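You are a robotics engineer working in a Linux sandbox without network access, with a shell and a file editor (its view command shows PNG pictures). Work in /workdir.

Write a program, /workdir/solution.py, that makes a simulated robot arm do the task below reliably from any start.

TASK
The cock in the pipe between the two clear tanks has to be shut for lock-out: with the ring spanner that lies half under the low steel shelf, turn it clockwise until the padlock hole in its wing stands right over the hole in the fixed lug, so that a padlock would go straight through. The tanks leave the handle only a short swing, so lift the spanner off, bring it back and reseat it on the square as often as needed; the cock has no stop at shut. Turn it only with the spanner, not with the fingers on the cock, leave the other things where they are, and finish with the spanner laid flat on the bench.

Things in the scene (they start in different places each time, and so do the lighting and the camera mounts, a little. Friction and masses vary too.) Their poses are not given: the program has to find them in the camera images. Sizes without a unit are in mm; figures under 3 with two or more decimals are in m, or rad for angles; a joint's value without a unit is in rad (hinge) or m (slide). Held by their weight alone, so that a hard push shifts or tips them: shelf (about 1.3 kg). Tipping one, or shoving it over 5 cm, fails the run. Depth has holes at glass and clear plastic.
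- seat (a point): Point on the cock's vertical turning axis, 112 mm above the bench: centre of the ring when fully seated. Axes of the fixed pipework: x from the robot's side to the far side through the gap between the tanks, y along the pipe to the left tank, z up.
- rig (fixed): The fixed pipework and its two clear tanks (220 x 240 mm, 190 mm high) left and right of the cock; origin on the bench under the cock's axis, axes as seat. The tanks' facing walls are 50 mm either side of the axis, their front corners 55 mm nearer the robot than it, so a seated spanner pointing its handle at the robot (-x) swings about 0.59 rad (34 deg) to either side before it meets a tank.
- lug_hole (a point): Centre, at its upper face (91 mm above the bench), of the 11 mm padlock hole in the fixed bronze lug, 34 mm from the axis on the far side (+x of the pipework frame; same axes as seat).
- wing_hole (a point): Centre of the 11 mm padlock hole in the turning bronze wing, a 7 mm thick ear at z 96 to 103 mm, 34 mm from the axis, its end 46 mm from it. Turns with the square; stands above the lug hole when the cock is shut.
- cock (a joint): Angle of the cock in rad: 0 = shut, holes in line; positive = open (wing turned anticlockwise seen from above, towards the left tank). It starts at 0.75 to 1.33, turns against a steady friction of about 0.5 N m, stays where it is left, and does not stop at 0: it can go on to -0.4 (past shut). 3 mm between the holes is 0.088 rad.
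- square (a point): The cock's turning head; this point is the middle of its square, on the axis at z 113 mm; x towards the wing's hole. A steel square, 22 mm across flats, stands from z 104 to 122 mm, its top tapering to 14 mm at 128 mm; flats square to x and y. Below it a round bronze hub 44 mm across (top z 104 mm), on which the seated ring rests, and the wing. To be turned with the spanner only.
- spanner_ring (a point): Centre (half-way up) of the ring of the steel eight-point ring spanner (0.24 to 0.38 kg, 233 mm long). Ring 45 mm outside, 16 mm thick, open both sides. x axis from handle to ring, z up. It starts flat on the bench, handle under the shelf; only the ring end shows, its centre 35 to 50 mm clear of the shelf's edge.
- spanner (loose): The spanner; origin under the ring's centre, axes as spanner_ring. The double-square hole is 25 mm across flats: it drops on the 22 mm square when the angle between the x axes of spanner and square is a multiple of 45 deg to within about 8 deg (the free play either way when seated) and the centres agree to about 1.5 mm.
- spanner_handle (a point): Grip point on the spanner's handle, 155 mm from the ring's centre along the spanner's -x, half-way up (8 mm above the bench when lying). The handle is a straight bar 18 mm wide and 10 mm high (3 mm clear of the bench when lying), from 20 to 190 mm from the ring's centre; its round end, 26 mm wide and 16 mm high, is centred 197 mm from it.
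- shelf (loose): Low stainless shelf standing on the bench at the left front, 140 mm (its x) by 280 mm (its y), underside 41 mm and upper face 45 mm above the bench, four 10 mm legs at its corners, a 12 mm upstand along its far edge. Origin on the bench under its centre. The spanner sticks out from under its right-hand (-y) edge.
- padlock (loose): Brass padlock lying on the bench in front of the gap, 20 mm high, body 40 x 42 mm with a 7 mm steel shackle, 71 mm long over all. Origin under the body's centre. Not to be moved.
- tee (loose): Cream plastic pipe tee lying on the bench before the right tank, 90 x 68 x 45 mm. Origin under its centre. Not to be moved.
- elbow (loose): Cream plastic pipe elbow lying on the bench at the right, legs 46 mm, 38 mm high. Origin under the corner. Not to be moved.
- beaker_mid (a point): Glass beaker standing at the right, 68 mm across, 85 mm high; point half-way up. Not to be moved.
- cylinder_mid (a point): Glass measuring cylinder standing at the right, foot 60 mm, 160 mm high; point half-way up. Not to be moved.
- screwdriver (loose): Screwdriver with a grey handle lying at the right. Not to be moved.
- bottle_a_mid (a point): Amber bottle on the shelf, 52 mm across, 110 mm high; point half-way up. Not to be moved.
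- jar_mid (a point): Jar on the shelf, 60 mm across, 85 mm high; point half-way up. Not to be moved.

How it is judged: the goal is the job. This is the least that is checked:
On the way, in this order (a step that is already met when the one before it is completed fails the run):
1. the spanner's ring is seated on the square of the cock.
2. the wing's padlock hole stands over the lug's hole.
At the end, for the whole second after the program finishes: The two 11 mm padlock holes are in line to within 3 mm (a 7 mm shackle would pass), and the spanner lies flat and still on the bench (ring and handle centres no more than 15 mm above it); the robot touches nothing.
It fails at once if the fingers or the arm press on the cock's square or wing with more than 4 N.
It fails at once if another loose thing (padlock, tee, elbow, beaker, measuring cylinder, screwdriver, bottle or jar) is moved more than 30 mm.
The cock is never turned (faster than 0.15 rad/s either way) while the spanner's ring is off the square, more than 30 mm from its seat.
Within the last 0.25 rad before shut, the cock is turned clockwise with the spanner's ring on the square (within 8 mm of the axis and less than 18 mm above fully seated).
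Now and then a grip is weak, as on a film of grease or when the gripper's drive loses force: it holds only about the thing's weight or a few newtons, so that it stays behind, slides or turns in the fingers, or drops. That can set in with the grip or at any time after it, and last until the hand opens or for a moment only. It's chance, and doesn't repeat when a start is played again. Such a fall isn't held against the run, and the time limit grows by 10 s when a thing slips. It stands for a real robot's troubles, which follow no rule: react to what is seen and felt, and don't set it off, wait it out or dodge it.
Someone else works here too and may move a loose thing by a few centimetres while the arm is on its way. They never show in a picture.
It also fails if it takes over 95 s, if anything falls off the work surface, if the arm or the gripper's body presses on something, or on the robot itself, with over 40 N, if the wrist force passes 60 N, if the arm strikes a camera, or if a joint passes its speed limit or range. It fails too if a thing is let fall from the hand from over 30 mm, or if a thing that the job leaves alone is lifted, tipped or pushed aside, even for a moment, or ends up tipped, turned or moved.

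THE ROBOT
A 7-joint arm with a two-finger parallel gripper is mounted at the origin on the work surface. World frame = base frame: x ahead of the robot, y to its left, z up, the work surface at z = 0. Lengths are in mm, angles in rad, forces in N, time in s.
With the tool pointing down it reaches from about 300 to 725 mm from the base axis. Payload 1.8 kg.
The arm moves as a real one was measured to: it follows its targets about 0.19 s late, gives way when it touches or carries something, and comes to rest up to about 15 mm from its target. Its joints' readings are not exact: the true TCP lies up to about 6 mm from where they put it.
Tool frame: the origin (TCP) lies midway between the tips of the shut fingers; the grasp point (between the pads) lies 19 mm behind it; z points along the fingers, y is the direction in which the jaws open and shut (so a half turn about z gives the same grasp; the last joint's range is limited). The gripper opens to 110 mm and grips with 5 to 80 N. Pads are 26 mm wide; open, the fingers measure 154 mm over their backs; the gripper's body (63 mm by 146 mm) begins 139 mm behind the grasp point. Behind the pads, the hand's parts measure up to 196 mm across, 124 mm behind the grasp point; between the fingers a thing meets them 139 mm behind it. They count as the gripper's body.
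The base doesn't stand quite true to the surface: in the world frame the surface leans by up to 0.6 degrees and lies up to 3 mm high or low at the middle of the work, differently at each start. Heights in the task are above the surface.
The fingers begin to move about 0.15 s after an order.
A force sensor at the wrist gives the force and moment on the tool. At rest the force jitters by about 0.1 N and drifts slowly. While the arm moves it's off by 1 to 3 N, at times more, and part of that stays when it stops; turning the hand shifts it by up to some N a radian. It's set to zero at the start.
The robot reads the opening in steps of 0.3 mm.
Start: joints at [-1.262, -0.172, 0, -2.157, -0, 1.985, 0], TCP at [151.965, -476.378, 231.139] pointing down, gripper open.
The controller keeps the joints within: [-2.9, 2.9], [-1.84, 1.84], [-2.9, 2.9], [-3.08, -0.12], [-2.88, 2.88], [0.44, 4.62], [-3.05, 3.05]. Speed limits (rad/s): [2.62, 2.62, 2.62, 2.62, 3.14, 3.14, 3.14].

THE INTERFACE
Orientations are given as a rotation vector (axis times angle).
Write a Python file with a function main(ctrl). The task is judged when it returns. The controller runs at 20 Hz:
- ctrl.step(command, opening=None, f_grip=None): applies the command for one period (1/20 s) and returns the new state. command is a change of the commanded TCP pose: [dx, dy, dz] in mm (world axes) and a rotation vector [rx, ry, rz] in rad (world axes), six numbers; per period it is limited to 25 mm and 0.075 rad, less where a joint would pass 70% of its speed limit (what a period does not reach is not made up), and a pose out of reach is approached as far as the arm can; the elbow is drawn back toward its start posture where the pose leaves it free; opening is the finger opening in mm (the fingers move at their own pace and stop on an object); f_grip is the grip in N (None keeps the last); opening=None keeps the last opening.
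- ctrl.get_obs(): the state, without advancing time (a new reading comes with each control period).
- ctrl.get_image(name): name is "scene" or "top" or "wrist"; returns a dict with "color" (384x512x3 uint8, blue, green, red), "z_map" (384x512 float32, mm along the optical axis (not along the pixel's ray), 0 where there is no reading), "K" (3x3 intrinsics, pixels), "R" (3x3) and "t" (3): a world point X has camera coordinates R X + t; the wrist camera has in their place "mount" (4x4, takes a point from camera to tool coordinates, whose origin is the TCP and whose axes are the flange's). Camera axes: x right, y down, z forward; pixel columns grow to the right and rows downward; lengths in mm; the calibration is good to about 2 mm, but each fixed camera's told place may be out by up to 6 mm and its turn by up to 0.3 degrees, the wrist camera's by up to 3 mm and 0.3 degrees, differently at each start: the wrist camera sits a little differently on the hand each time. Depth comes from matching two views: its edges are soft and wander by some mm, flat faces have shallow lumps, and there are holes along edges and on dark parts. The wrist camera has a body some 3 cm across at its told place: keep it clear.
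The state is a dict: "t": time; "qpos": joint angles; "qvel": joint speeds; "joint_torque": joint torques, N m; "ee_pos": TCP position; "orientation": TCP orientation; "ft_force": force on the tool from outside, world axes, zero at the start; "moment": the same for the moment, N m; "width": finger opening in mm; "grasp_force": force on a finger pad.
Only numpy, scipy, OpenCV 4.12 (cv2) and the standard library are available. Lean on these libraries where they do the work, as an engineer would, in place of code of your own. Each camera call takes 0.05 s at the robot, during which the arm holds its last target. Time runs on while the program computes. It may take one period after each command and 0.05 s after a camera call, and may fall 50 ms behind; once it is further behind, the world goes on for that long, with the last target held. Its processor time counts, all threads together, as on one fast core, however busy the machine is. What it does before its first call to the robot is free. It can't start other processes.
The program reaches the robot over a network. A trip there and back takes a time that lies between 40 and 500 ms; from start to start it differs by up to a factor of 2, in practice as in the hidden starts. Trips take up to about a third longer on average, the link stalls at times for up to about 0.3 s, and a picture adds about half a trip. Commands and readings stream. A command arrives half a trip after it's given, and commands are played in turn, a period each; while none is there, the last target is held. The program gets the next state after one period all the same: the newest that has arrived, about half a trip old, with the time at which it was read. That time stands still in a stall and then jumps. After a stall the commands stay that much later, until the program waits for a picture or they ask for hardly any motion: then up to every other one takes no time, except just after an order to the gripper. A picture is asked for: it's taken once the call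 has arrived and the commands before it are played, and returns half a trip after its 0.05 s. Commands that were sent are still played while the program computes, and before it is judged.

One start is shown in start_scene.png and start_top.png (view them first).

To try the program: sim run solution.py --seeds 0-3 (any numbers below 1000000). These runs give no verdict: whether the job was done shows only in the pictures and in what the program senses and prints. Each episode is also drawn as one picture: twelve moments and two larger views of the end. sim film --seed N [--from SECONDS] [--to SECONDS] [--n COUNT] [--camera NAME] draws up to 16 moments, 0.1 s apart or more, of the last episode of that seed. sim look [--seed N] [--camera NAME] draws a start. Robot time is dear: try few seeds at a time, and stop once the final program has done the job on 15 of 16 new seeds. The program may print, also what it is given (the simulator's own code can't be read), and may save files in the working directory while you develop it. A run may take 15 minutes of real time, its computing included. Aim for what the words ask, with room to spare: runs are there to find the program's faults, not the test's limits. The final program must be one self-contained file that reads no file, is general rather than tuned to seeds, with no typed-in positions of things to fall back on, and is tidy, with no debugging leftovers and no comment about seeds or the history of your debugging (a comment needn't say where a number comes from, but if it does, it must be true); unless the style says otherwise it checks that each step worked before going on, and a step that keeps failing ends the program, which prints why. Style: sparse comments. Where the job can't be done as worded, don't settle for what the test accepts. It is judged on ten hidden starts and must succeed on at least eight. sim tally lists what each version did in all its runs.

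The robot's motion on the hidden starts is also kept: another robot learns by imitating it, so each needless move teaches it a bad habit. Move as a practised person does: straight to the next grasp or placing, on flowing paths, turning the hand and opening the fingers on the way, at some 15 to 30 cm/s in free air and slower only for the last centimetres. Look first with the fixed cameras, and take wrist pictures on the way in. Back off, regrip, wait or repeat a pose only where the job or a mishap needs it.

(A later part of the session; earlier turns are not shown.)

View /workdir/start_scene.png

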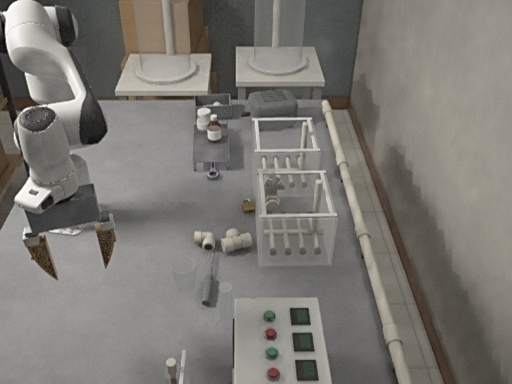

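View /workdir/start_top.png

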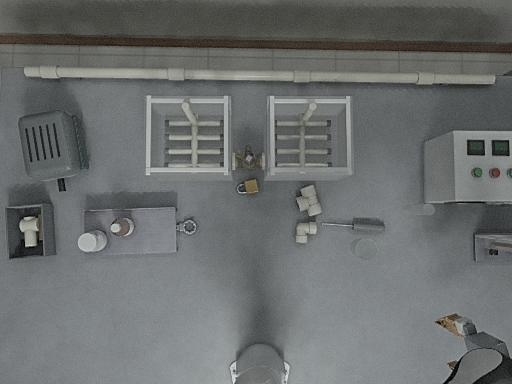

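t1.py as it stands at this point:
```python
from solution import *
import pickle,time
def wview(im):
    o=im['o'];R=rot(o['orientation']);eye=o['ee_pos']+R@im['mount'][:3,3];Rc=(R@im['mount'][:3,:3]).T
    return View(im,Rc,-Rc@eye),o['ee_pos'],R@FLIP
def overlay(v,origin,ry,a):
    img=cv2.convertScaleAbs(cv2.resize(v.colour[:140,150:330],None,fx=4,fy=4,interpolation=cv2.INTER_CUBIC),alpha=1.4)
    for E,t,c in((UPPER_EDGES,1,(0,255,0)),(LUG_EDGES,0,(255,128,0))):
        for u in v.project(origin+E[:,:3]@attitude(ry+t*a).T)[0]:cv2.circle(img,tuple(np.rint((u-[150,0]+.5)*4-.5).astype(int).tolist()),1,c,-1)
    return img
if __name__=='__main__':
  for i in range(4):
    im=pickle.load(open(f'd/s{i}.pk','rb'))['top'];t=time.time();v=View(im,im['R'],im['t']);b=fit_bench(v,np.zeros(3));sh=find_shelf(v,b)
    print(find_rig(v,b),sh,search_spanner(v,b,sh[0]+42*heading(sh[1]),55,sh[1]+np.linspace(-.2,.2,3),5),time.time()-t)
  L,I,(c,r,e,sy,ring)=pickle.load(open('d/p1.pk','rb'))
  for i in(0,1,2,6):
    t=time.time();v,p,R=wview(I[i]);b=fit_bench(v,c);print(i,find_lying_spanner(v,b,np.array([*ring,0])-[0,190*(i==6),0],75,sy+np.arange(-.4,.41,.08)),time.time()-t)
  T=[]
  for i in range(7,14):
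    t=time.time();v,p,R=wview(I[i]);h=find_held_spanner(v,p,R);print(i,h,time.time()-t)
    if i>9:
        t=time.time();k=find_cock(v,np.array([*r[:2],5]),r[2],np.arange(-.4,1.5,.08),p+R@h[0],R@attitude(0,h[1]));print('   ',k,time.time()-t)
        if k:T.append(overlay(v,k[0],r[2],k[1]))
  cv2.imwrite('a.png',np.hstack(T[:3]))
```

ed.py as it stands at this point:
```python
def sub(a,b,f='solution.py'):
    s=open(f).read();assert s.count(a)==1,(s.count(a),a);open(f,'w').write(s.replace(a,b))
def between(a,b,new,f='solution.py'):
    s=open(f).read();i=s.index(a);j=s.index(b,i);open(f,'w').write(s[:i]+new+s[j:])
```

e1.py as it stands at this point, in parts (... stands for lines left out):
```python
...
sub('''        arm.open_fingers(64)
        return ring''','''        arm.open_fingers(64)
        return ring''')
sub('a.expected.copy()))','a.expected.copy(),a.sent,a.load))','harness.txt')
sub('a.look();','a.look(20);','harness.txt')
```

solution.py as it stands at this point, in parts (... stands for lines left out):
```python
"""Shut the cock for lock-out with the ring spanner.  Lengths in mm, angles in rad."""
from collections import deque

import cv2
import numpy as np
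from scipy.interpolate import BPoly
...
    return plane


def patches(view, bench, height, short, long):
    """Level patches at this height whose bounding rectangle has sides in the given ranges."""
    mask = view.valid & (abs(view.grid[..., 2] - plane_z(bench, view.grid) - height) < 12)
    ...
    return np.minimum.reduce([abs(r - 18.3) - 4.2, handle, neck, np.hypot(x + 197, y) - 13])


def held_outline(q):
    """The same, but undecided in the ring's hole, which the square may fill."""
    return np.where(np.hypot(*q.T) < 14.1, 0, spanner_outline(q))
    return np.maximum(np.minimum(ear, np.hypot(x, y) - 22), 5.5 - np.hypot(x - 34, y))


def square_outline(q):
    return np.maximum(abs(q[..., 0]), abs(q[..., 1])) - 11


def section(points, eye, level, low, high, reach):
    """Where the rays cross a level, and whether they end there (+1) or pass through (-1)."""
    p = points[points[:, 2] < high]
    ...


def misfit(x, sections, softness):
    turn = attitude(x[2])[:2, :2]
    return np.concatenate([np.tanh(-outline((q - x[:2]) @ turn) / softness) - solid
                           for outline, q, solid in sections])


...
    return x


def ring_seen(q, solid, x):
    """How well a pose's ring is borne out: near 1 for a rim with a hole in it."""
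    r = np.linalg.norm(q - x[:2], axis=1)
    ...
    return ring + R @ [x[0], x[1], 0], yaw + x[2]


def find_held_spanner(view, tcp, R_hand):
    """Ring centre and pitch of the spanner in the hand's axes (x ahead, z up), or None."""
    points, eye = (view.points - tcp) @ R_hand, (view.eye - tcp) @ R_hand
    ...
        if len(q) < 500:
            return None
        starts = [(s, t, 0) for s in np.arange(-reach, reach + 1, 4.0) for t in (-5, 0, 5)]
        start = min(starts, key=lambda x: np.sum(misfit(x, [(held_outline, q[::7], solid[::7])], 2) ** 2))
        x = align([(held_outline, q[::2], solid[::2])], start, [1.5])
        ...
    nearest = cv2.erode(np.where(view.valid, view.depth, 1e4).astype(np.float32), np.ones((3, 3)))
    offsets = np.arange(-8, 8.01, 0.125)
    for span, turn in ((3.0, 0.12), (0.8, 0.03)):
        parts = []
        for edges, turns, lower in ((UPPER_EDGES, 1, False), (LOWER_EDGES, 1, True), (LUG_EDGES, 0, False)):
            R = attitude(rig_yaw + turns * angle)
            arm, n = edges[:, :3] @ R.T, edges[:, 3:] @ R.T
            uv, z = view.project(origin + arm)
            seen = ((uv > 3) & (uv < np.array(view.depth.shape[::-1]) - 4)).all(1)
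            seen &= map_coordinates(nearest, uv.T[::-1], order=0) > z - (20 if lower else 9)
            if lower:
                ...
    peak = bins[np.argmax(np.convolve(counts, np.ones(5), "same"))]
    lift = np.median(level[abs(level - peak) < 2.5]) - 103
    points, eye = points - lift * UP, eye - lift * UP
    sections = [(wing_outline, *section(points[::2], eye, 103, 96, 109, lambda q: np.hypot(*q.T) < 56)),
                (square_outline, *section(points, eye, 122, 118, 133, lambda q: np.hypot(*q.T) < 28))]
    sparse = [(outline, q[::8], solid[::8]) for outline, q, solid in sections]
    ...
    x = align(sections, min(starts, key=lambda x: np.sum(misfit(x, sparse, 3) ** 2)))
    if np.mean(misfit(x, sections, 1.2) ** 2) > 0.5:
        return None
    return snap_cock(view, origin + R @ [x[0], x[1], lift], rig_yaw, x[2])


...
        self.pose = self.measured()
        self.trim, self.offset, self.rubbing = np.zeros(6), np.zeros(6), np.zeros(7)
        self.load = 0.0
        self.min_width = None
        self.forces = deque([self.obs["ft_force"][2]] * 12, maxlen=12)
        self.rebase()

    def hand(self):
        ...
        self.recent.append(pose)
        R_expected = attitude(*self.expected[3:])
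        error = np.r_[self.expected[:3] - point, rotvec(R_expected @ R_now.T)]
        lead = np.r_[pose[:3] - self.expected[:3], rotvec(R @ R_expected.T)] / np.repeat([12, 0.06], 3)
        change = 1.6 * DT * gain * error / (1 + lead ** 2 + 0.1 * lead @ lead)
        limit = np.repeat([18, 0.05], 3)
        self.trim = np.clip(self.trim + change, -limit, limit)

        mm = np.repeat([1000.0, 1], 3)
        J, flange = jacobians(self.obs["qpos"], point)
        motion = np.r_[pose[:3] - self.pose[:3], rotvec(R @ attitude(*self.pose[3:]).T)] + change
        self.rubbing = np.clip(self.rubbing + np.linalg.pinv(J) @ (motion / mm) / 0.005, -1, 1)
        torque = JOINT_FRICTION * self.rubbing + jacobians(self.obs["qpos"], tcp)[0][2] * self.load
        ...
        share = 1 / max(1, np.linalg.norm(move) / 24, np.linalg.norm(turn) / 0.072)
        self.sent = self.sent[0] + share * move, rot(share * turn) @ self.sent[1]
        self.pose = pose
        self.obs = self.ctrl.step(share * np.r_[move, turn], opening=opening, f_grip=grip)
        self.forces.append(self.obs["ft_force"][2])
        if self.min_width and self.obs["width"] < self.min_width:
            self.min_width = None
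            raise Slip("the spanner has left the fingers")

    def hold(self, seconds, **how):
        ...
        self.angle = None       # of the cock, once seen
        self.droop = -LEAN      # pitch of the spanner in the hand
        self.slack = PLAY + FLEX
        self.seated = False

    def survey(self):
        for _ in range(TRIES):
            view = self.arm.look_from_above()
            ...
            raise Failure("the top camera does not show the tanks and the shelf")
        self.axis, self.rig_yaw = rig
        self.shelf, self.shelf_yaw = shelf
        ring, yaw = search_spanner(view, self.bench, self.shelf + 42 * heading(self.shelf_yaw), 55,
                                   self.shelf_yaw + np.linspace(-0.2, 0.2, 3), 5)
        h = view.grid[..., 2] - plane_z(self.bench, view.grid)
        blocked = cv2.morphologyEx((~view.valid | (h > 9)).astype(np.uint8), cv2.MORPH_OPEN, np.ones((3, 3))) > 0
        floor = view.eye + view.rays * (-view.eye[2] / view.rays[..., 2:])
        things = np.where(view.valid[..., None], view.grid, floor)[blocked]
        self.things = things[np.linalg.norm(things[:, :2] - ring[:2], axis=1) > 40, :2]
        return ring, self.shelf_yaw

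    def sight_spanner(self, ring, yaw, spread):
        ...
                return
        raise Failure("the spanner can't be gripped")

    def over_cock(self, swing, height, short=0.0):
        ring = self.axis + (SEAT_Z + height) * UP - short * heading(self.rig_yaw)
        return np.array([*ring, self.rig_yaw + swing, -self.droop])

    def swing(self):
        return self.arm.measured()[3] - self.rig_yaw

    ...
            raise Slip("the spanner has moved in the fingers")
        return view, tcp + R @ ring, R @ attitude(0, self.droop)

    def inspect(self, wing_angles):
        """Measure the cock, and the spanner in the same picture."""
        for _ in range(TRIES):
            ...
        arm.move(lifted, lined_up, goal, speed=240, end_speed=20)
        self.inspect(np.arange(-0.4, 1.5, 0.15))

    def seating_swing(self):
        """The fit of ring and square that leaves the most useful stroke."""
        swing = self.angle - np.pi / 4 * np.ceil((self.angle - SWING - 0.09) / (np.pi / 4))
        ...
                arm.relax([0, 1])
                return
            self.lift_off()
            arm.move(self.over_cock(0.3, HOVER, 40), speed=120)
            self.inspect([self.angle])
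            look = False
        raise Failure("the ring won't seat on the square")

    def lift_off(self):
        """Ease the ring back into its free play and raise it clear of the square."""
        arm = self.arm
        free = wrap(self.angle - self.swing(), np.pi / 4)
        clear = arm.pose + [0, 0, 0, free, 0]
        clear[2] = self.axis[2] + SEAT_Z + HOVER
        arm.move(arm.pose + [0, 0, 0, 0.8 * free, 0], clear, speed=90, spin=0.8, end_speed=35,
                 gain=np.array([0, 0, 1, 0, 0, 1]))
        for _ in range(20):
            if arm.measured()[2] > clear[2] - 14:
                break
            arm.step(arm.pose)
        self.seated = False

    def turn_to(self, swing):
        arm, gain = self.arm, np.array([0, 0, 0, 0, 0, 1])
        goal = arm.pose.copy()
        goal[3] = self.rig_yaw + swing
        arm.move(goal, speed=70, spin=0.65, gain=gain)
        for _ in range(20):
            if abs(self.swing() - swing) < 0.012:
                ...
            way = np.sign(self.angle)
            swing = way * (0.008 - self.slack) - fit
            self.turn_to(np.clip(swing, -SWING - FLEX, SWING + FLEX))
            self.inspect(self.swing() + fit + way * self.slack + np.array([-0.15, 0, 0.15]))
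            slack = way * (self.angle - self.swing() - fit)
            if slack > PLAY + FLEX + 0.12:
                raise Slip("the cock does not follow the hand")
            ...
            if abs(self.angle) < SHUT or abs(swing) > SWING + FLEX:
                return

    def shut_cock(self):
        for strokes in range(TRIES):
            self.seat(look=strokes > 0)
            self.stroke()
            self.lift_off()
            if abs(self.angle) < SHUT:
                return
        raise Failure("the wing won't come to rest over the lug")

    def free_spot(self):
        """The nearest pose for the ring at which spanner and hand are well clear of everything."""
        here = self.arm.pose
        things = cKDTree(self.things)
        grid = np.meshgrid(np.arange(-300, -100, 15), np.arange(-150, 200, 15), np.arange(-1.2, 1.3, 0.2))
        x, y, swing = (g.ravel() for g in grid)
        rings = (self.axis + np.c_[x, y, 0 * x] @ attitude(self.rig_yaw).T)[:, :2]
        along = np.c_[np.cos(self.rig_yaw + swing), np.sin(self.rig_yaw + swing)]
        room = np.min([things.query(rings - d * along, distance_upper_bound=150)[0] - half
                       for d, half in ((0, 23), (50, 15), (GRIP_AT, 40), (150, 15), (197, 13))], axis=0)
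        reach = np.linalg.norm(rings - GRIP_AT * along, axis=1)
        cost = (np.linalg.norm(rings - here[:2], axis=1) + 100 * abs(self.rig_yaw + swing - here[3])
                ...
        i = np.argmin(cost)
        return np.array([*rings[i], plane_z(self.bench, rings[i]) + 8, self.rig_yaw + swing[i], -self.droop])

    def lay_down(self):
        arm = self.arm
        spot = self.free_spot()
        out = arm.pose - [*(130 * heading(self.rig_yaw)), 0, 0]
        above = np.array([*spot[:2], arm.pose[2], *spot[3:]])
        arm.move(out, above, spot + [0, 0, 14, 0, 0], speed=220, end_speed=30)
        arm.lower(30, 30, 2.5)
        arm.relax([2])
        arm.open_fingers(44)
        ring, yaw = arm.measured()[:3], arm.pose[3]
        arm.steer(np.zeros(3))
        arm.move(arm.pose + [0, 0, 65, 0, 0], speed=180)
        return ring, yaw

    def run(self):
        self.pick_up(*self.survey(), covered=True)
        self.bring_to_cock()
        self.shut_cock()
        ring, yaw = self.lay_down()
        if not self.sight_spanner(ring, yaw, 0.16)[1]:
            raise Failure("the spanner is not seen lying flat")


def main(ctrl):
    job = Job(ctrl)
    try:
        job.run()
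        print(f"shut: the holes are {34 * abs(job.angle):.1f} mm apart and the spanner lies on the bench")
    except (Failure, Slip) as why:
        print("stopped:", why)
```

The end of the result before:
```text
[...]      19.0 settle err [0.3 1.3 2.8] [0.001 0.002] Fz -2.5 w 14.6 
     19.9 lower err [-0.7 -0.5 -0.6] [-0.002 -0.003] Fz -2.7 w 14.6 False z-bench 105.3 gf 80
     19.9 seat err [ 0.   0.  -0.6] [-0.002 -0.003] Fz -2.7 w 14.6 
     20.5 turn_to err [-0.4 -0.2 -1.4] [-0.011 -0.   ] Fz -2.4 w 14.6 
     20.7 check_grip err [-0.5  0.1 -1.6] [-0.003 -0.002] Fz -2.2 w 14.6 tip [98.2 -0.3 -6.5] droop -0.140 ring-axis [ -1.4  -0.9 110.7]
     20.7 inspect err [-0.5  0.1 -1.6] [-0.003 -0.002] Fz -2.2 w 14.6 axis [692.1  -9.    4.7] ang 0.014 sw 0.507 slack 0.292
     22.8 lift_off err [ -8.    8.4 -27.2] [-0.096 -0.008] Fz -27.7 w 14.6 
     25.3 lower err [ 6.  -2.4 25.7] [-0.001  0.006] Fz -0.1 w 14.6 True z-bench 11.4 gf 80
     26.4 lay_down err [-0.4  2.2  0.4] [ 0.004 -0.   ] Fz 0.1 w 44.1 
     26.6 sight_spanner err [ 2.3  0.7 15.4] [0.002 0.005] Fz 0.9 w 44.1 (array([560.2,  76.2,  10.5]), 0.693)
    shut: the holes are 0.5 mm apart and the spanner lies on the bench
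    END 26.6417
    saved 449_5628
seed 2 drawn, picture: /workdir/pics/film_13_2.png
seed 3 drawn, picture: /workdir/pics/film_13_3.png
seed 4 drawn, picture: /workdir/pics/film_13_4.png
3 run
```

```bash
cd /workdir; cat > show.py <<'E'
from t1 import *
import sys
rows=[]
for tag in sys.argv[1:]:
    L,I=pickle.load(open(f'd/r_{tag}.pk','rb'));T=[]
    for im in I:
        if 'fit' in im:
            v,p,R=wview(im);ax,ry,a=im['fit'];h=find_held_spanner(v,p,R);k=find_cock(v,ax,ry,[a],p+R@h[0],R@attitude(0,h[1]))
            T.append(cv2.resize(overlay(v,k[0],ry,k[1]),(495,385),interpolation=cv2.INTER_AREA))
        if 'check' in im:
            v,p,R=wview(im);u=v.project(im['check'][0]+34*heading(im['check'][1])+[0,0,100])[0].astype(int)
            T=T[:1]+T[1:][-2:];T+=[np.zeros((385,495,3),'u1')]*(3-len(T))
            T.append(cv2.convertScaleAbs(cv2.resize(v.colour[u[1]-25:u[1]+45,u[0]-45:u[0]+45],(495,385),interpolation=cv2.INTER_CUBIC),alpha=1.5))
    rows.append(np.hstack((T+[T[0]*0]*4)[:4]))
cv2.imwrite('a.png',np.vstack(rows))
E
python3 show.py 224_5630 448_5394 449_5628; cp a.png c.png; python3 plot.py 224_5630 >/dev/null
```

View /workdir/c.png

View /workdir/b.png

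View /workdir/pics/film_13_2.png

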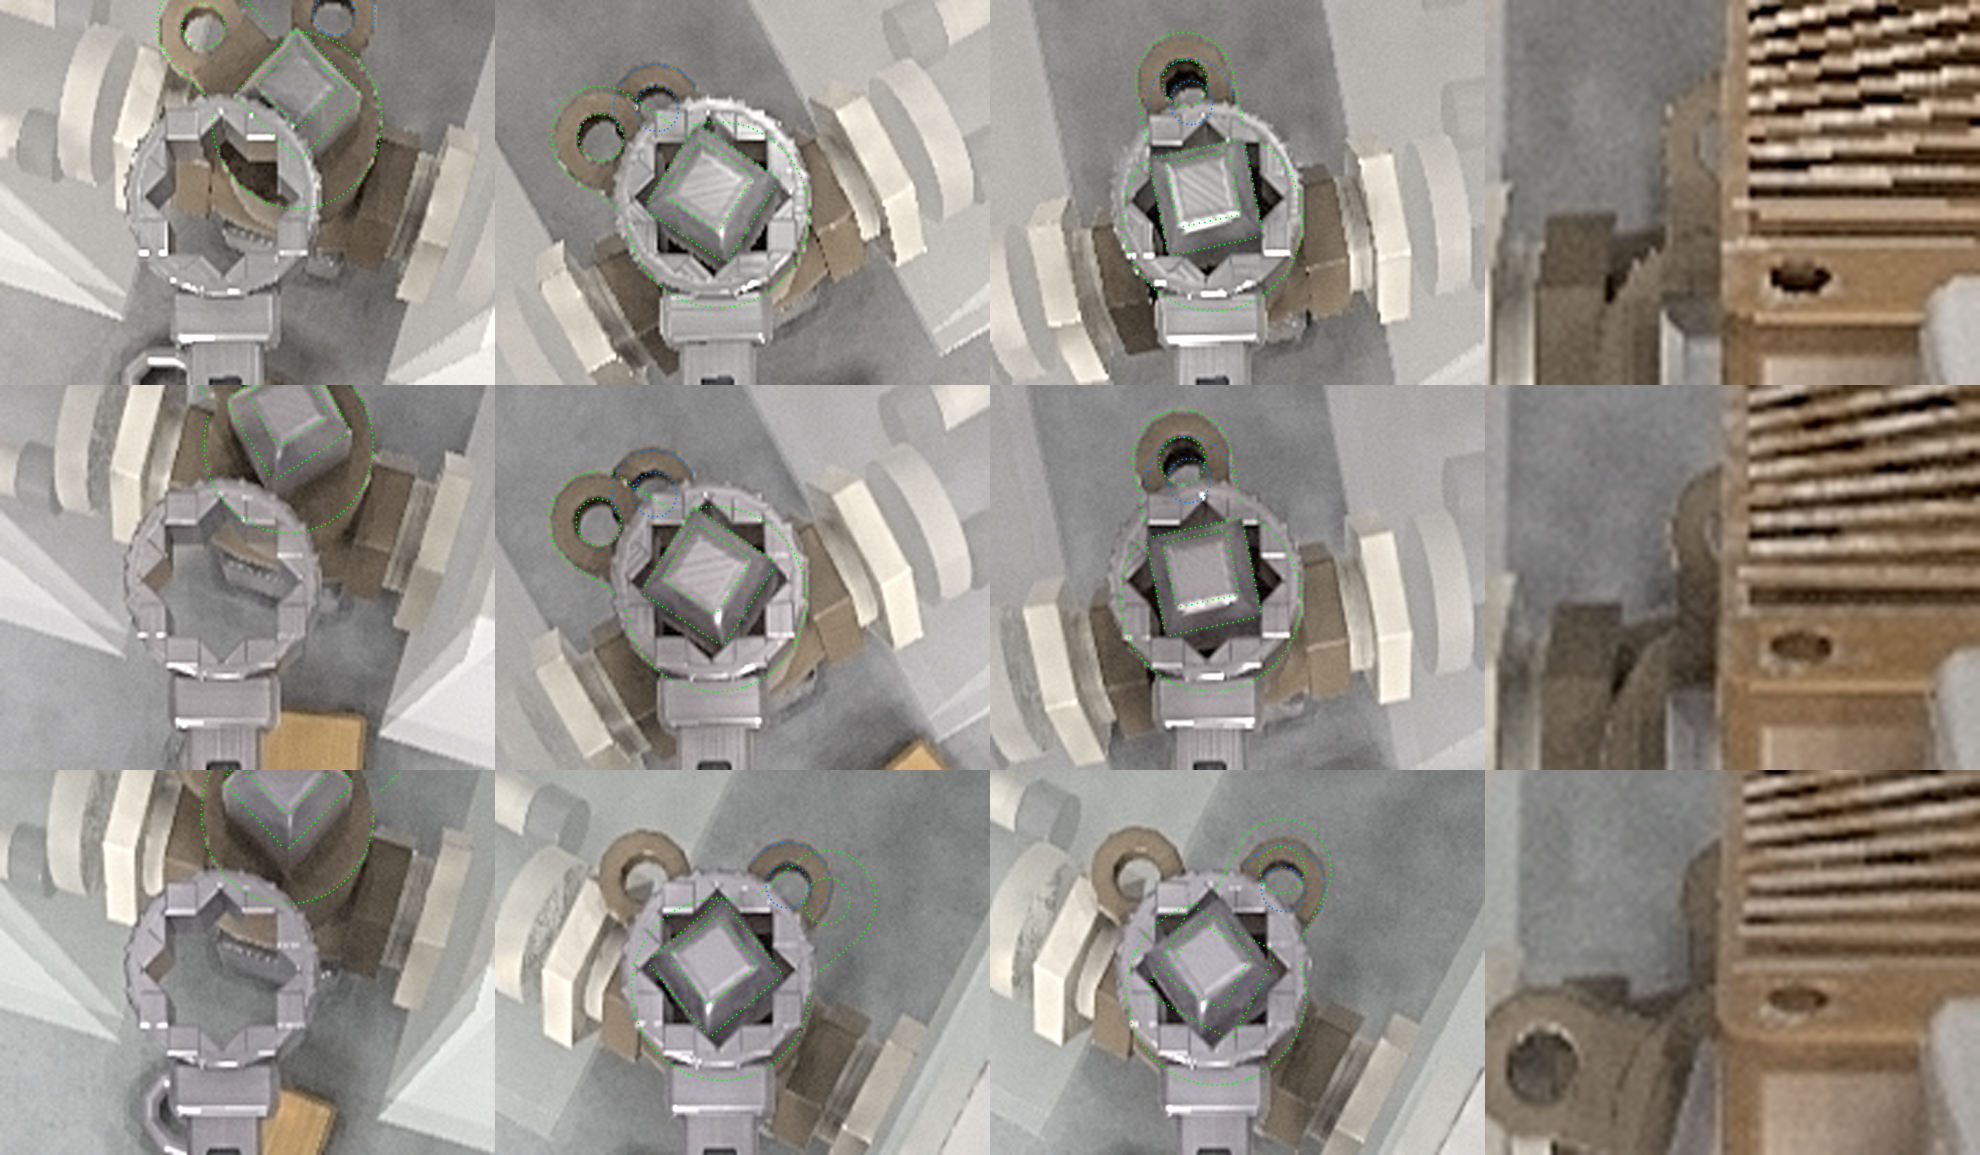

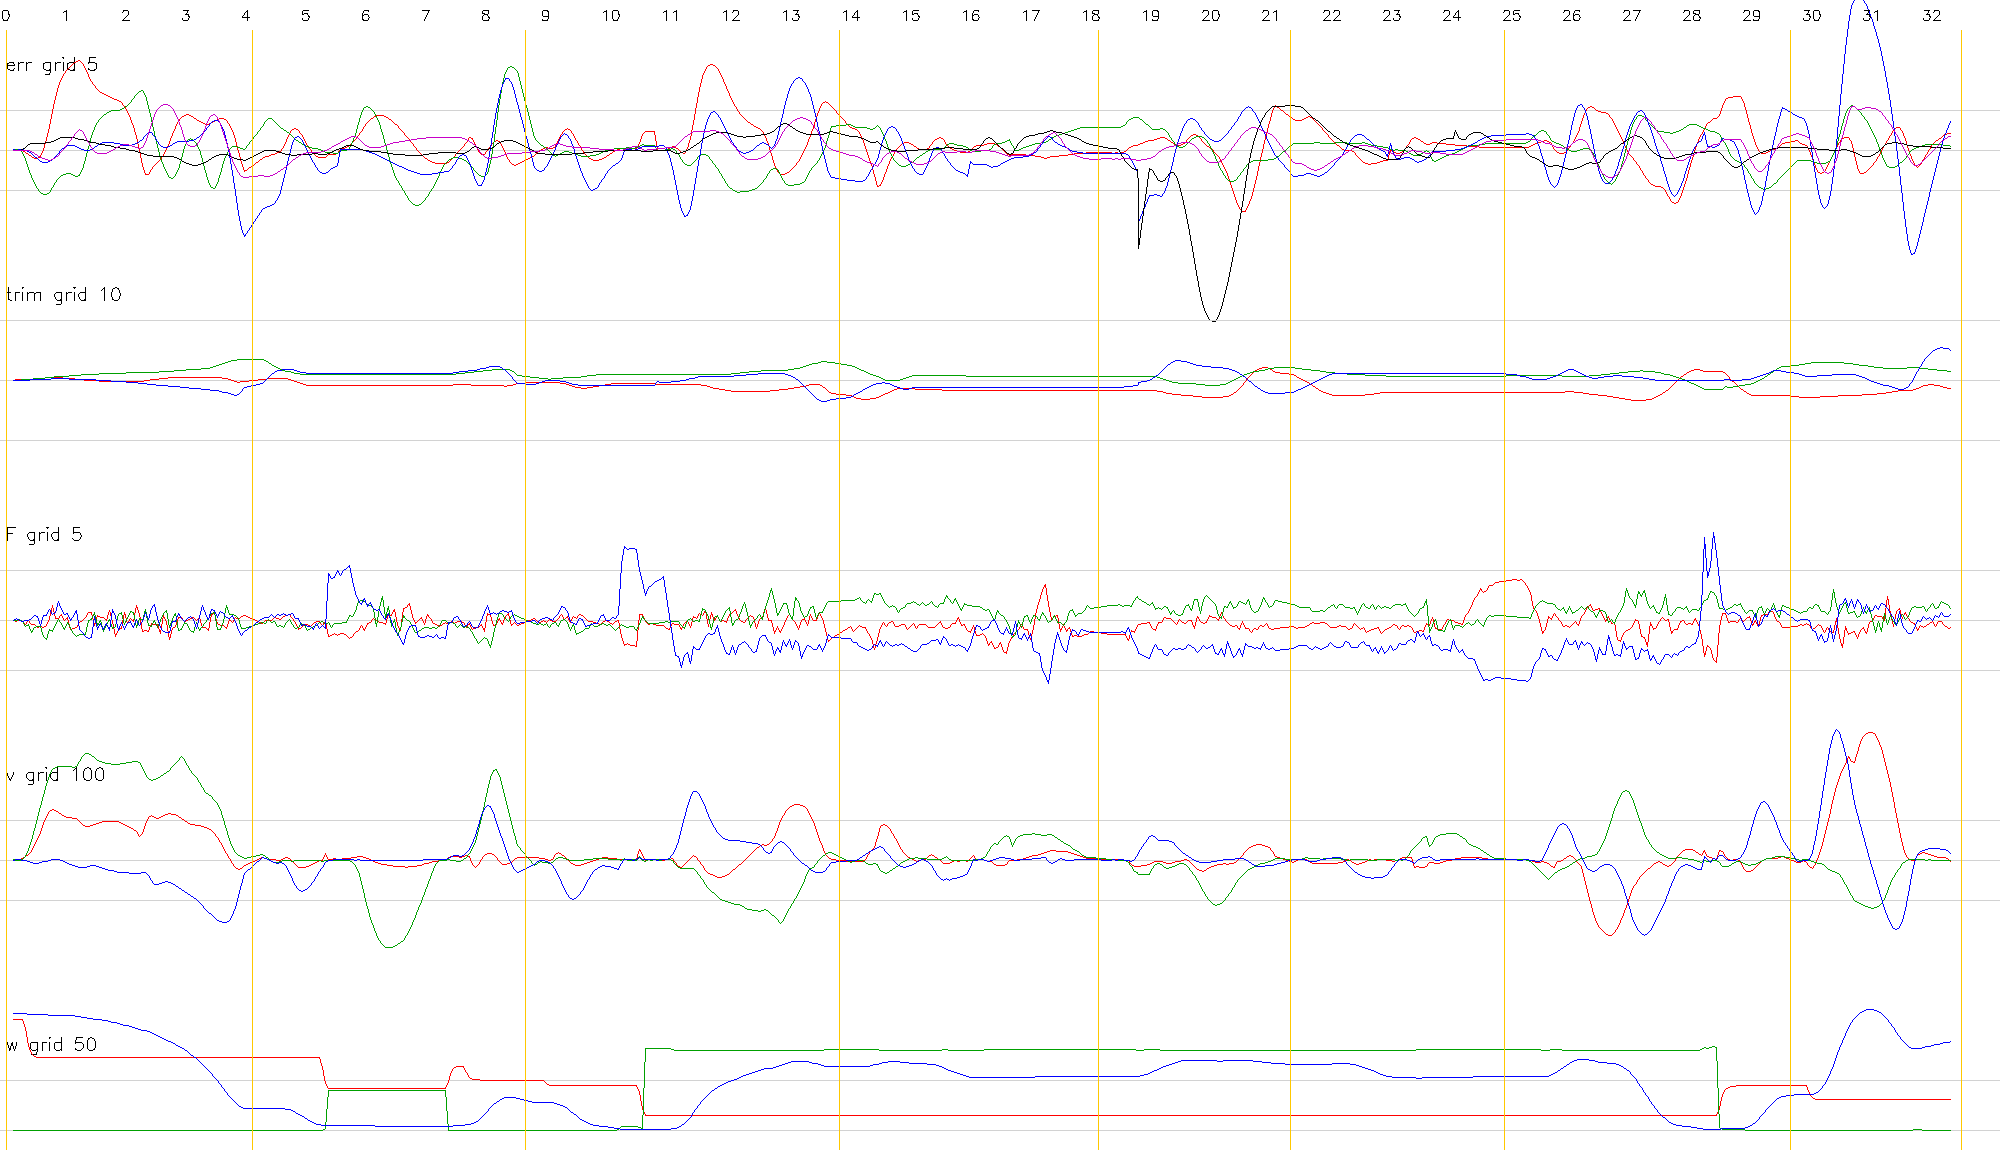

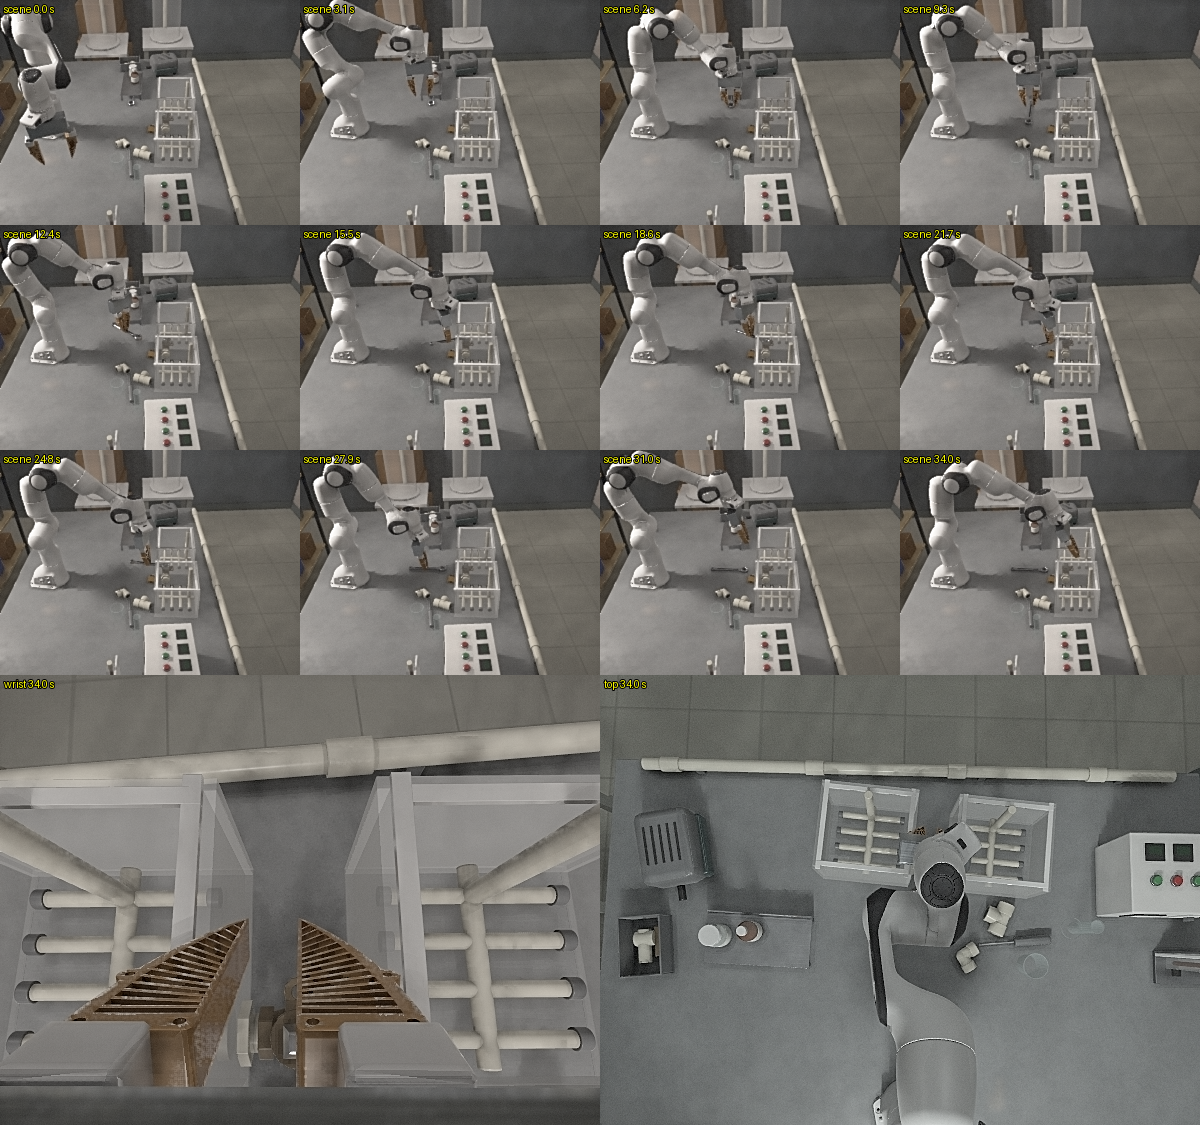

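```bash
cd /workdir; cat > e5.py <<'E'
from ed import *
sub('''def patches(view''','''def on_bench(plane, point, yaw):
    """Origin and axes of a frame lying on the bench under a point."""
    R = rot([plane[1], -plane[0], 0]) @ attitude(yaw)
    return np.array([*point[:2], plane_z(plane, point)]), R


def patches(view''')
between('def square_outline','def section','''def lug_outline(q):
    r = np.hypot(q[..., 0] - 34, q[..., 1])
    return np.maximum(np.hypot(np.maximum(q[..., 0] - 34, 0), q[..., 1]) - 11, 5.5 - r)


def square_outline(q):
    return np.maximum(abs(q[..., 0]), abs(q[..., 1])) - 11


''')
sub('''    turn = attitude(x[2])[:2, :2]
    return np.concatenate([np.tanh(-outline((q - x[:2]) @ turn) / softness) - solid
                           for outline, q, solid in sections])''','''    parts = []
    for outline, q, solid in sections:
        yaw = 0 if outline is lug_outline else x[2]
        turn = np.array([[np.cos(yaw), -np.sin(yaw)], [np.sin(yaw), np.cos(yaw)]])
        parts.append(np.tanh(-outline((q - x[:2]) @ turn) / softness) - solid)
    return np.concatenate(parts)''')
between('def ring_seen','def find_held_spanner','''def search_spanner(points, radius, yaws, level):
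    """Template search for the pose (x, y, yaw) of a spanner lying on the plane z = 0."""
    cell, half = 3.0, 74
    n = int(radius / cell) + half
    ij = np.rint(points[:, :2] / cell).astype(int) + n
    keep = (points[:, 2] < 24) & (ij >= 0).all(1) & (ij <= 2 * n).all(1)
    flat = ij[keep] @ [2 * n + 1, 1]
    total = np.bincount(flat, np.clip(points[keep, 2] / level - 1, -1, 1), (2 * n + 1) ** 2)
    count = np.bincount(flat, minlength=(2 * n + 1) ** 2)
    solid = (total / np.maximum(count, 1)).reshape(2 * n + 1, -1).astype(np.float32)
    q = (np.moveaxis(np.indices((2 * half + 1,) * 2), 0, -1) - half) * cell
    d = spanner_outline(q)
    weight = np.where(np.linalg.norm(q, axis=-1) < 36, 2, 1)
    template = (weight * np.where(d < 0, 1, np.where((d > 3) & (d < 12), -0.6, 0))).astype(np.float32)
    found = []
    for yaw in yaws:
        turn = cv2.getRotationMatrix2D((half, half), np.degrees(yaw), 1)
        score = cv2.matchTemplate(solid, cv2.warpAffine(template, turn, template.shape), cv2.TM_CCORR)
        _, top, _, (j, i) = cv2.minMaxLoc(score)
        found.append((top, (i + half - n) * cell, (j + half - n) * cell, yaw))
    return np.array(max(found)[1:])


def find_spanner(view, origin, R, radius, yaws):
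    """Ring centre and axes of a spanner resting on a frame's xy plane, or None."""
    points, eye = (view.points - origin) @ R, (view.eye - origin) @ R
    x = search_spanner(points, radius, yaws, 7)
    shift, turn = np.array([x[0], x[1], 0]), attitude(x[2])
    q, solid = section((points - shift) @ turn, (eye - shift) @ turn, 14, 8, 21,
                       lambda q: spanner_outline(q) < 10)
    if len(q) < 200:
        return None
    x = align([(held_outline, q, solid)], [0, 0, 0])
    q = (q - x[:2]) @ attitude(x[2])[:2, :2]
    d, near = spanner_outline(q), np.hypot(*q.T)
    rim, bar = solid[(d < -1.5) & (near < 22)], solid[(d < -3) & (near > 22)]
    around = solid[(d > 4) & (near > 22) & (near < 35)]
    if min(len(rim), len(bar), len(around)) < 20 or min(rim.mean(), bar.mean(), -around.mean()) < 0.45:
        return None
    return origin + R @ (shift + turn @ [x[0], x[1], 8]), R @ turn @ attitude(x[2])


def find_bars(points):
    """Frames under the likeliest straight bars of the handle's width, at any slope."""
    points = points[np.unique(np.rint(points / 3.5).astype(int) @ [10 ** 6, 10 ** 3, 1], return_index=True)[1]]
    rng = np.random.default_rng(0)
    for _ in range(3):
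        if len(points) < 80:
            return
        a, b = points[rng.integers(len(points), size=(2, 4000))]
        span = np.linalg.norm(b - a, axis=1)
        pairs = np.flatnonzero((span > 50) & (span < 170) & (abs(b - a)[:, 2] < 0.75 * span))[:700]
        best, inliers = 0, None
        for i in pairs:
            x = (b[i] - a[i]) / span[i]
            y = np.array([-x[1], x[0], 0]) / np.hypot(x[0], x[1])
            along, side, up = abs((points - (a[i] + b[i]) / 2) @ np.array([x, y, np.cross(x, y)]).T).T
            level = (up < 3) & (along < 140)
            score = np.sum(level & (side < 9)) - np.sum(level & (side > 13) & (side < 24))
            if score > best:
                best, inliers = score, level & (side < 9)
        if best < 40:
            return
        line = cv2.fitLine(points[inliers].astype(np.float32), cv2.DIST_HUBER, 0, 0.01, 0.001).ravel()
        R = attitude(np.arctan2(line[1], line[0]), np.arcsin(line[2]))
        yield line[3:] - 13 * R[:, 2], R
        points = points[~inliers]


''')
sub('''def held_outline(q):''','''def blind_outline(q):''')
s=open('solution.py').read().replace('held_outline','blind_outline');open('solution.py','w').write(s)
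between('    sections = [(wing_outline','    return snap_cock','''    sections = [(wing_outline, *section(points[::2], eye, 103, 97, 109, lambda q: np.hypot(*q.T) < 56)),
                (square_outline, *section(points, eye, 122, 118, 133, lambda q: np.hypot(*q.T) < 28)),
                (lug_outline, *section(points[::2], eye, 91, 82, 95, lambda q: (q[:, 0] > 28) & (abs(q[:, 1]) < 26)))]
    sparse = [(outline, q[::8], solid[::8]) for outline, q, solid in sections]
    starts = [(x, y, a) for x in (-6, 0, 6) for y in (-6, 0, 6) for a in wing_angles]
    x = align(sections, min(starts, key=lambda x: np.sum(misfit(x, sparse, 3) ** 2)))
    _, q, solid = sections[0]
    q = (q - x[:2]) @ attitude(x[2])[:2, :2]
    ear = solid[(q[:, 0] > 25) & (wing_outline(q) < -1.5)]
    if len(ear) < 25 or ear.mean() < 0.4 or np.mean(misfit(x, sections, 1.2) ** 2) > 0.5:
        return None
''')
sub('''        lead = np.r_[pose[:3] - self.expected[:3], rotvec(R @ R_expected.T)] / np.repeat([12, 0.06], 3)
        change = 1.6 * DT * gain * error / (1 + lead ** 2 + 0.1 * lead @ lead)
''','''        mm = np.repeat([1000.0, 1], 3)
        J, flange = jacobians(self.obs["qpos"], point)
        lead = np.r_[pose[:3] - self.expected[:3], rotvec(R @ R_expected.T)]
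        lead = np.maximum(abs(lead), 0.3 * abs(J @ self.obs["qvel"]) * mm) / np.repeat([10, 0.04], 3)
        change = 1.6 * DT * self.fresh * gain * error / (1 + lead ** 2 + 0.1 * lead @ lead)
''')
sub('''        mm = np.repeat([1000.0, 1], 3)
        J, flange = jacobians(self.obs["qpos"], point)
        motion''','''        motion''')
sub('''        self.obs = self.ctrl.step(share * np.r_[move, turn], opening=opening, f_grip=grip)
''','''        before = self.obs["t"]
        self.obs = self.ctrl.step(share * np.r_[move, turn], opening=opening, f_grip=grip)
        self.fresh = self.obs["t"] > before
''')
sub('''        self.min_width = None
        self.forces''','''        self.min_width = None
        self.fresh = True
        self.forces''')
between('        ring, yaw = search_spanner(view, self.bench','        h = view.grid','''        origin, R = on_bench(self.bench, self.shelf + 42 * heading(self.shelf_yaw), self.shelf_yaw)
        x = search_spanner((view.points - origin) @ R, 55, [-0.2, 0, 0.2], 5)
        ring = origin + R @ [x[0], x[1], 8]
''')
between('        return ring, self.shelf_yaw','    def over_cock','''        return ring, R

    def sight_spanner(self, ring, R):
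        """Look for the spanner near where it should be: on the bench, else at any slope."""
        view, tcp, _ = self.arm.look(60)
        self.bench = fit_bench(view, self.bench)
        found = find_spanner(view, *on_bench(self.bench, ring, angles(R)[0]), 75, np.linspace(-0.4, 0.4, 11))
        if found:
            return view, found
        p = view.points[::2]
        height = p[:, 2] - plane_z(self.bench, p)
        rig, shelf = (p - self.axis) @ attitude(self.rig_yaw), (p - self.shelf) @ attitude(self.shelf_yaw)
        loose = ((height > 8) & (height < 140) & (p[:, 2] < tcp[2] - 10) & (p[:, 0] > 150)
                 & ((rig[:, 0] < -60) | ((abs(rig[:, 1]) < 45) & (rig[:, 0] < -25)))
                 & ((shelf[:, 0] > 10) | (abs(shelf[:, 1]) > 85))
                 & (np.linalg.norm((p - ring + GRIP_AT * R[:, 0])[:, :2], axis=1) < 260))
        for frame in find_bars(p[loose]):
            found = find_spanner(view, *frame, 160, [0, np.pi])
            if found:
                break
        return view, found

    def hunt_spanner(self, ring, R):
        """The same, looking from higher up if need be."""
        view, found = self.sight_spanner(ring, R)
        for height, back in ((200, 200), (280, 300)):
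            if not found:
                spot = self.axis - back * heading(self.rig_yaw) + height * UP
                yaw = self.rig_yaw if height < 250 else self.rig_yaw - 0.8
                self.arm.move([*self.arm.pose[:2], spot[2], *self.arm.pose[3:]], [*spot, yaw, 0])
                self.arm.hold(0.2, opening=100)
                view, found = self.sight_spanner(ring, R)
        if not found:
            raise Failure("the spanner is not to be seen")
        return view, *found

    def clearance_from_shelf(self, view, ring, R):
        """How far behind the ring the shelf begins to cover the spanner."""
        p = (view.points - ring) @ R
        shelf = (view.points - self.shelf) @ attitude(self.shelf_yaw)
        flat = (abs(p[:, 2] - 37) < 5) & (abs(p[:, 1]) < 16) & (p[:, 0] < 0) & (shelf[:, 0] < 50)
        if flat.sum() > 80:
            return -np.percentile(p[flat, 0], 97)
        return np.inf

    @staticmethod
    def ring_grip(ring, R):
        return np.array([*(ring - 2 * UP), angles(R)[0], 0])

    @staticmethod
    def handle_grip(ring, R):
        yaw, pitch = angles(R)
        return np.array([*(ring - R @ [GRIP_AT, 0, 7]), yaw, pitch + LEAN])

    def approach(self, grip, opening):
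        """Come to 55 mm over a grip, from wherever the hand is."""
        arm = self.arm
        start, goal = arm.pose, grip + [0, 0, 55, 0, 0]
        first, last = start + (goal - start) * 0.25, goal.copy()
        first[2] = max(start[2], goal[2] + 10)
        if start[2] > goal[2]:
            last[2] += min(np.linalg.norm(start[:2] - goal[:2]) / 3, 150)
        arm.move(first, last, goal, end_speed=25, opening=opening)

    def drag_out(self, ring, R, distance):
        """Slide the spanner along its length by the ring; returns where the ring should be."""
        arm, goal = self.arm, self.ring_grip(ring, R)
        arm.move(goal + [0, 0, 22, 0, 0], goal, speed=110, opening=72)
        arm.settle(4, 0.6)
        if 36 < arm.shut_fingers(40) < 52:
            arm.relax([0, 1, 2])
            arm.min_width = 30
            try:
                arm.move(arm.pose + [*(distance * heading(goal[3]) + 2 * UP), 0, 0], speed=200, gain=0)
                arm.hold(0.2, gain=0)
            except Slip:
                print("the ring slipped out of the fingers")
            ring = np.array([*arm.measured()[:2], ring[2]])
        arm.open_fingers(64)
        return ring

    def grip_handle(self, ring, R):
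        arm, goal = self.arm, self.handle_grip(ring, R)
        if goal[2] - plane_z(self.bench, goal) < 6:
            arm.move(goal + [0, 0, 28, 0, 0], goal + [0, 0, 10, 0, 0], speed=110, end_speed=25, opening=40)
            arm.lower(20, 25, 2)
        else:
            arm.move(goal + [0, 0, 25, 0, 0], goal + [0, 0, 14, 0, 0], speed=80, end_speed=20, opening=36)
            arm.lower(17, 20, 2, gain=1)
        arm.relax([2])
        if not 7 < arm.shut_fingers(80) < 24:
            arm.open_fingers(40)
            return False
        arm.relax([0, 1])
        arm.min_width, arm.load, self.droop = 5, 3.0, -LEAN
        arm.steer(attitude(0, -LEAN) @ [GRIP_AT, 0, 8])
        self.seated = np.linalg.norm(ring - self.axis - SEAT_Z * UP) < 16
        return True

    def pick_up(self, ring, R):
        """Pull the spanner clear of the shelf if need be, and grip its handle."""
        for _ in range(2 * TRIES):
            view, ring, R = self.hunt_spanner(ring, R)
            clear = self.clearance_from_shelf(view, ring, R)
            grip = self.ring_grip(ring, R) if clear < 215 else self.handle_grip(ring, R)
            off = (grip - self.arm.pose) * [1, 1, 0.6, 100, 100]
            if np.linalg.norm(off) > 80:
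                self.approach(grip, 72 if clear < 215 else 40)
                continue
            if clear < 215:
                ring = self.drag_out(ring, R, 235 - clear)
            elif self.grip_handle(ring, R):
                return
            self.approach(self.handle_grip(ring, R), 50)
        raise Failure("the spanner can't be gripped")

''')
between('    def over_cock','    def swing','''    def over_cock(self, swing, height, short=0.0):
        ring = self.axis + (SEAT_Z + height) * UP - short * heading(self.rig_yaw + swing / 2)
        return np.array([*ring, self.rig_yaw + swing, -self.droop])

''')
between('    def inspect(self','    def seating_swing','''    def inspect(self, low, high):
        """Measure the cock, whose angle should lie in this range, and the spanner in the same picture."""
        for attempt in range(TRIES):
            view, ring, R = self.check_grip()
            cock = find_cock(view, self.axis, self.rig_yaw, np.arange(low, high + 0.01, 0.15), ring, R)
            if cock:
                self.angle = cock[1]
                if not self.seated:
                    self.axis = cock[0]
                return
            low, high = -0.4, 1.4
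            if not self.seated:
                self.arm.move(self.over_cock(0.3, HOVER + 6, (18, 36, 26, 26)[attempt]), speed=80)
        raise Failure("the cock can't be made out")

    def bring_to_cock(self):
        arm = self.arm
        goal = self.over_cock(0.3, HOVER + 5, 28)
        lifted = np.array([*arm.pose[:2], max(arm.pose[2] + 30, goal[2] - 25), *arm.pose[3:]])
        lined_up = self.over_cock(0.3, HOVER + 12, np.clip(np.linalg.norm((goal - lifted)[:2]), 28, 130))
        arm.move(lifted, lined_up, goal, speed=240, end_speed=20)
        self.inspect(*((0.75, 1.35) if self.angle is None else (self.angle, self.angle)))

''')
sub('''            arm.move(self.over_cock(0.3, HOVER, 40), speed=120)
            self.inspect([self.angle])
''','''            arm.move(self.over_cock(0.3, HOVER + 5, 28), speed=120)
            self.inspect(self.angle, self.angle)
''')
between('    def lift_off','    def turn_to','''    def lift_off(self):
        """Ease the ring back into its free play and raise it clear of the square."""
        arm = self.arm
        gain = np.array([0, 0, 0, 0, 0, 1])
        eased = arm.pose + [0, 0, 0, wrap(self.angle - self.swing(), np.pi / 4), 0]
        for rock in (0, 0.07, -0.07):
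            clear = eased + [0, 0, 0, rock, 0]
            clear[2] = self.axis[2] + SEAT_Z + HOVER
            first = arm.pose + 0.8 * (clear - arm.pose) * [1, 1, 0, 1, 1]
            arm.move(first, clear, speed=90, spin=0.8, end_speed=35, gain=gain)
            for _ in range(16):
                if arm.measured()[2] > clear[2] - 16:
                    self.seated = False
                    return
                arm.step(clear, gain)
            arm.move(eased, speed=60, gain=gain)
        raise Failure("the ring is stuck on the square")

''')
sub('''            self.inspect(self.swing() + fit + way * self.slack + np.array([-0.15, 0, 0.15]))
''','''            expected = self.swing() + fit + way * self.slack
            self.inspect(expected - 0.15, expected + 0.15)
''')
between('    def shut_cock','    def free_spot','''    def shut_cock(self):
        if self.seated:
            self.inspect(self.angle - 0.9, self.angle + 0.15)
        else:
            self.bring_to_cock()
        for strokes in range(TRIES):
            if not self.seated and abs(self.angle) > SHUT:
                self.seat(look=strokes > 0)
            if self.seated:
                if abs(self.angle) > SHUT:
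                    self.stroke()
                self.shut = abs(self.angle) <= SHUT
                self.lift_off()
            if abs(self.angle) <= SHUT:
                self.shut = True
                return
        raise Failure("the wing won't come to rest over the lug")

''')
sub('''        self.seated = False

    def survey''','''        self.seated = self.shut = False

    def survey''')
between('    def lay_down','def main','''    def lay_down(self):
        arm = self.arm
        spot = self.free_spot()
        out = arm.pose.copy()
        out[:3] -= np.clip((out[:3] - self.axis) @ heading(self.rig_yaw) + 130, 0, 130) * heading(self.rig_yaw)
        above = np.array([*spot[:2], max(arm.pose[2], spot[2] + 50), *spot[3:]])
        arm.move(out, above, spot + [0, 0, 45, 0, 0], spot + [0, 0, 22, 0, 0], speed=220, end_speed=30)
        arm.lower(40, 32, 2.5)
        arm.relax([2])

    def let_go(self):
        """Open the fingers and rise; returns where the spanner was last held."""
        arm = self.arm
        pose = arm.measured()
        arm.open_fingers(36 if self.seated else 44)
        arm.steer(np.zeros(3))
        arm.move(arm.pose + [0, 0, 60, 0, 0], speed=180)
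        self.seated = False
        return pose[:3], attitude(pose[3])

    def lies_flat(self, ring, R):
        ends = np.array([ring, ring - 155 * R[:, 0]])
        return np.all(ends[:, 2] - plane_z(self.bench, ends) < 12)

    def run(self):
        self.arm.hold(0)
        ring, R = self.survey()
        self.approach(self.ring_grip(ring, R), 72)
        for _ in range(TRIES):
            self.pick_up(ring, R)
            try:
                if self.seated or not self.shut:
                    self.shut_cock()
                self.lay_down()
            except Slip as slip:
                print(f"{slip}: taking a new grip")
                self.arm.relax([0, 1, 2, 3, 4])
                if self.arm.min_width and not self.seated:
                    with suppress(Slip):
                        self.lay_down()
            ring, R = self.let_go()
            if self.shut:
                _, ring, R = self.hunt_spanner(ring, R)
                if self.lies_flat(ring, R):
                    return
        raise Failure("the spanner keeps slipping")


''')
sub('        self.arm.hold(0)\n','')
sub('from collections import deque\n','from collections import deque\nfrom contextlib import suppress\n')
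sub('except (Failure, Slip) as why','except Failure as why')
sub("round(float(r[1][1]),3))","np.round(angles(r[1][1]),3))",'harness.txt')
sub("recover set_down regrip","let_go grip_handle",'harness.txt')
sub("pitch=.45","pitch=0",'harness.txt');sub("[0,0,400]","[0,0,410]",'harness.txt');sub("opening=30,speed=350","opening=0,speed=350",'harness.txt')
E
python3 e5.py
cat > t3.py <<'E'
from t1 import *
import glob
for f in sorted(glob.glob('d/r_*')):
    L,I=pickle.load(open(f,'rb'));print(f)
    for im in I[1:]:
        v,p,R=wview(im);t=time.time()
        if 'fit' in im:
            ax,ry,a=im['fit'];h=find_held_spanner(v,p,R);k=find_cock(v,ax,ry,np.arange(-.4,1.4,.15),p+R@h[0],R@attitude(0,h[1]));print('  ',round(a,3),k,round(time.time()-t,2))
        elif p[2]<100:
            b=fit_bench(v,np.zeros(3));k=find_spanner(v,*on_bench(b,p+R[:,0]*60,angles(R)[0]),75,np.linspace(-.4,.4,11));print('  S',k and (k[0].round(1),np.round(angles(k[1]),3)),round(time.time()-t,2))
E
OMP_NUM_THREADS=1 python3 t3.py
```

```text
d/r_224_5630.pk
  S (array([442.1, 230.5,  11.1]), array([-1.618, -0.008])) 0.12
  S (array([431.4,  39.7,   7.5]), array([-1.625, -0.003])) 0.09
   1.1 (array([646.88892944, -50.25749143,   3.02155924]), np.float64(1.095172291129063)) 0.22
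   0.484 (array([647.9959288 , -47.35064712,   2.40037174]), np.float64(0.480703395893566)) 0.18
   0.012 (array([647.01318852, -48.05847364,   2.27233733]), np.float64(0.005322136927276368)) 0.18
  S (array([526.2,  50.5,  12.2]), array([-0.084,  0.01 ])) 0.11
d/r_349_5602.pk
  S (array([464.8, 255.1,  14.1]), array([-1.497, -0.004])) 0.1
  S (array([479.5,  59.1,  10.7]), array([-1.481e+00, -1.000e-03])) 0.1
   1.23 (array([670.43263151, -55.04054252,   6.13669872]), np.float64(1.2317374328523103)) 0.23
d/r_448_5394.pk
  S (array([438.2, 241. ,   8.1]), array([-1.524, -0.005])) 0.07
  S (array([447.3,  53.7,   4.9]), array([-1.528e+00,  1.000e-03])) 0.08
   0.895 None 0.11
   0.483 (array([638.61226552, -58.44635672,   2.20097916]), np.float64(0.48035716517153915)) 0.17
   0.012 (array([638.31986734, -58.46748552,   2.0284409 ]), np.float64(0.007886889398549788)) 0.19
  S (array([508.7,  -2.4,   9.7]), array([0.008, 0.017])) 0.1
d/r_449_5628.pk
  S (array([451.1, 264.9,  11.5]), array([-1.489, -0.   ])) 0.09
  S (array([469. ,  70.4,   9.5]), array([-1.497,  0.005])) 0.1
   -0.505 None 0.11
   -0.36 (array([691.2611204 ,  -9.08556016,   2.34041132]), np.float64(1.1303520190813048)) 0.2
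   0.014 (array([691.23185633,  -9.09249466,   2.30083157]), np.float64(1.1299121838216237)) 0.14
  S (array([561. ,  75.5,  12. ]), array([ 0.692, -0.007])) 0.09
d/r_568_5556.pk
  S (array([430.6, 265.6,  12.7]), array([-1.563, -0.003])) 0.08
  S (array([435.7,  72.8,  10.1]), array([-1.578,  0.003])) 0.09
   0.96 (array([662.63640386,  72.21681811,   4.56810627]), np.float64(0.9548882737902483)) 0.15
```

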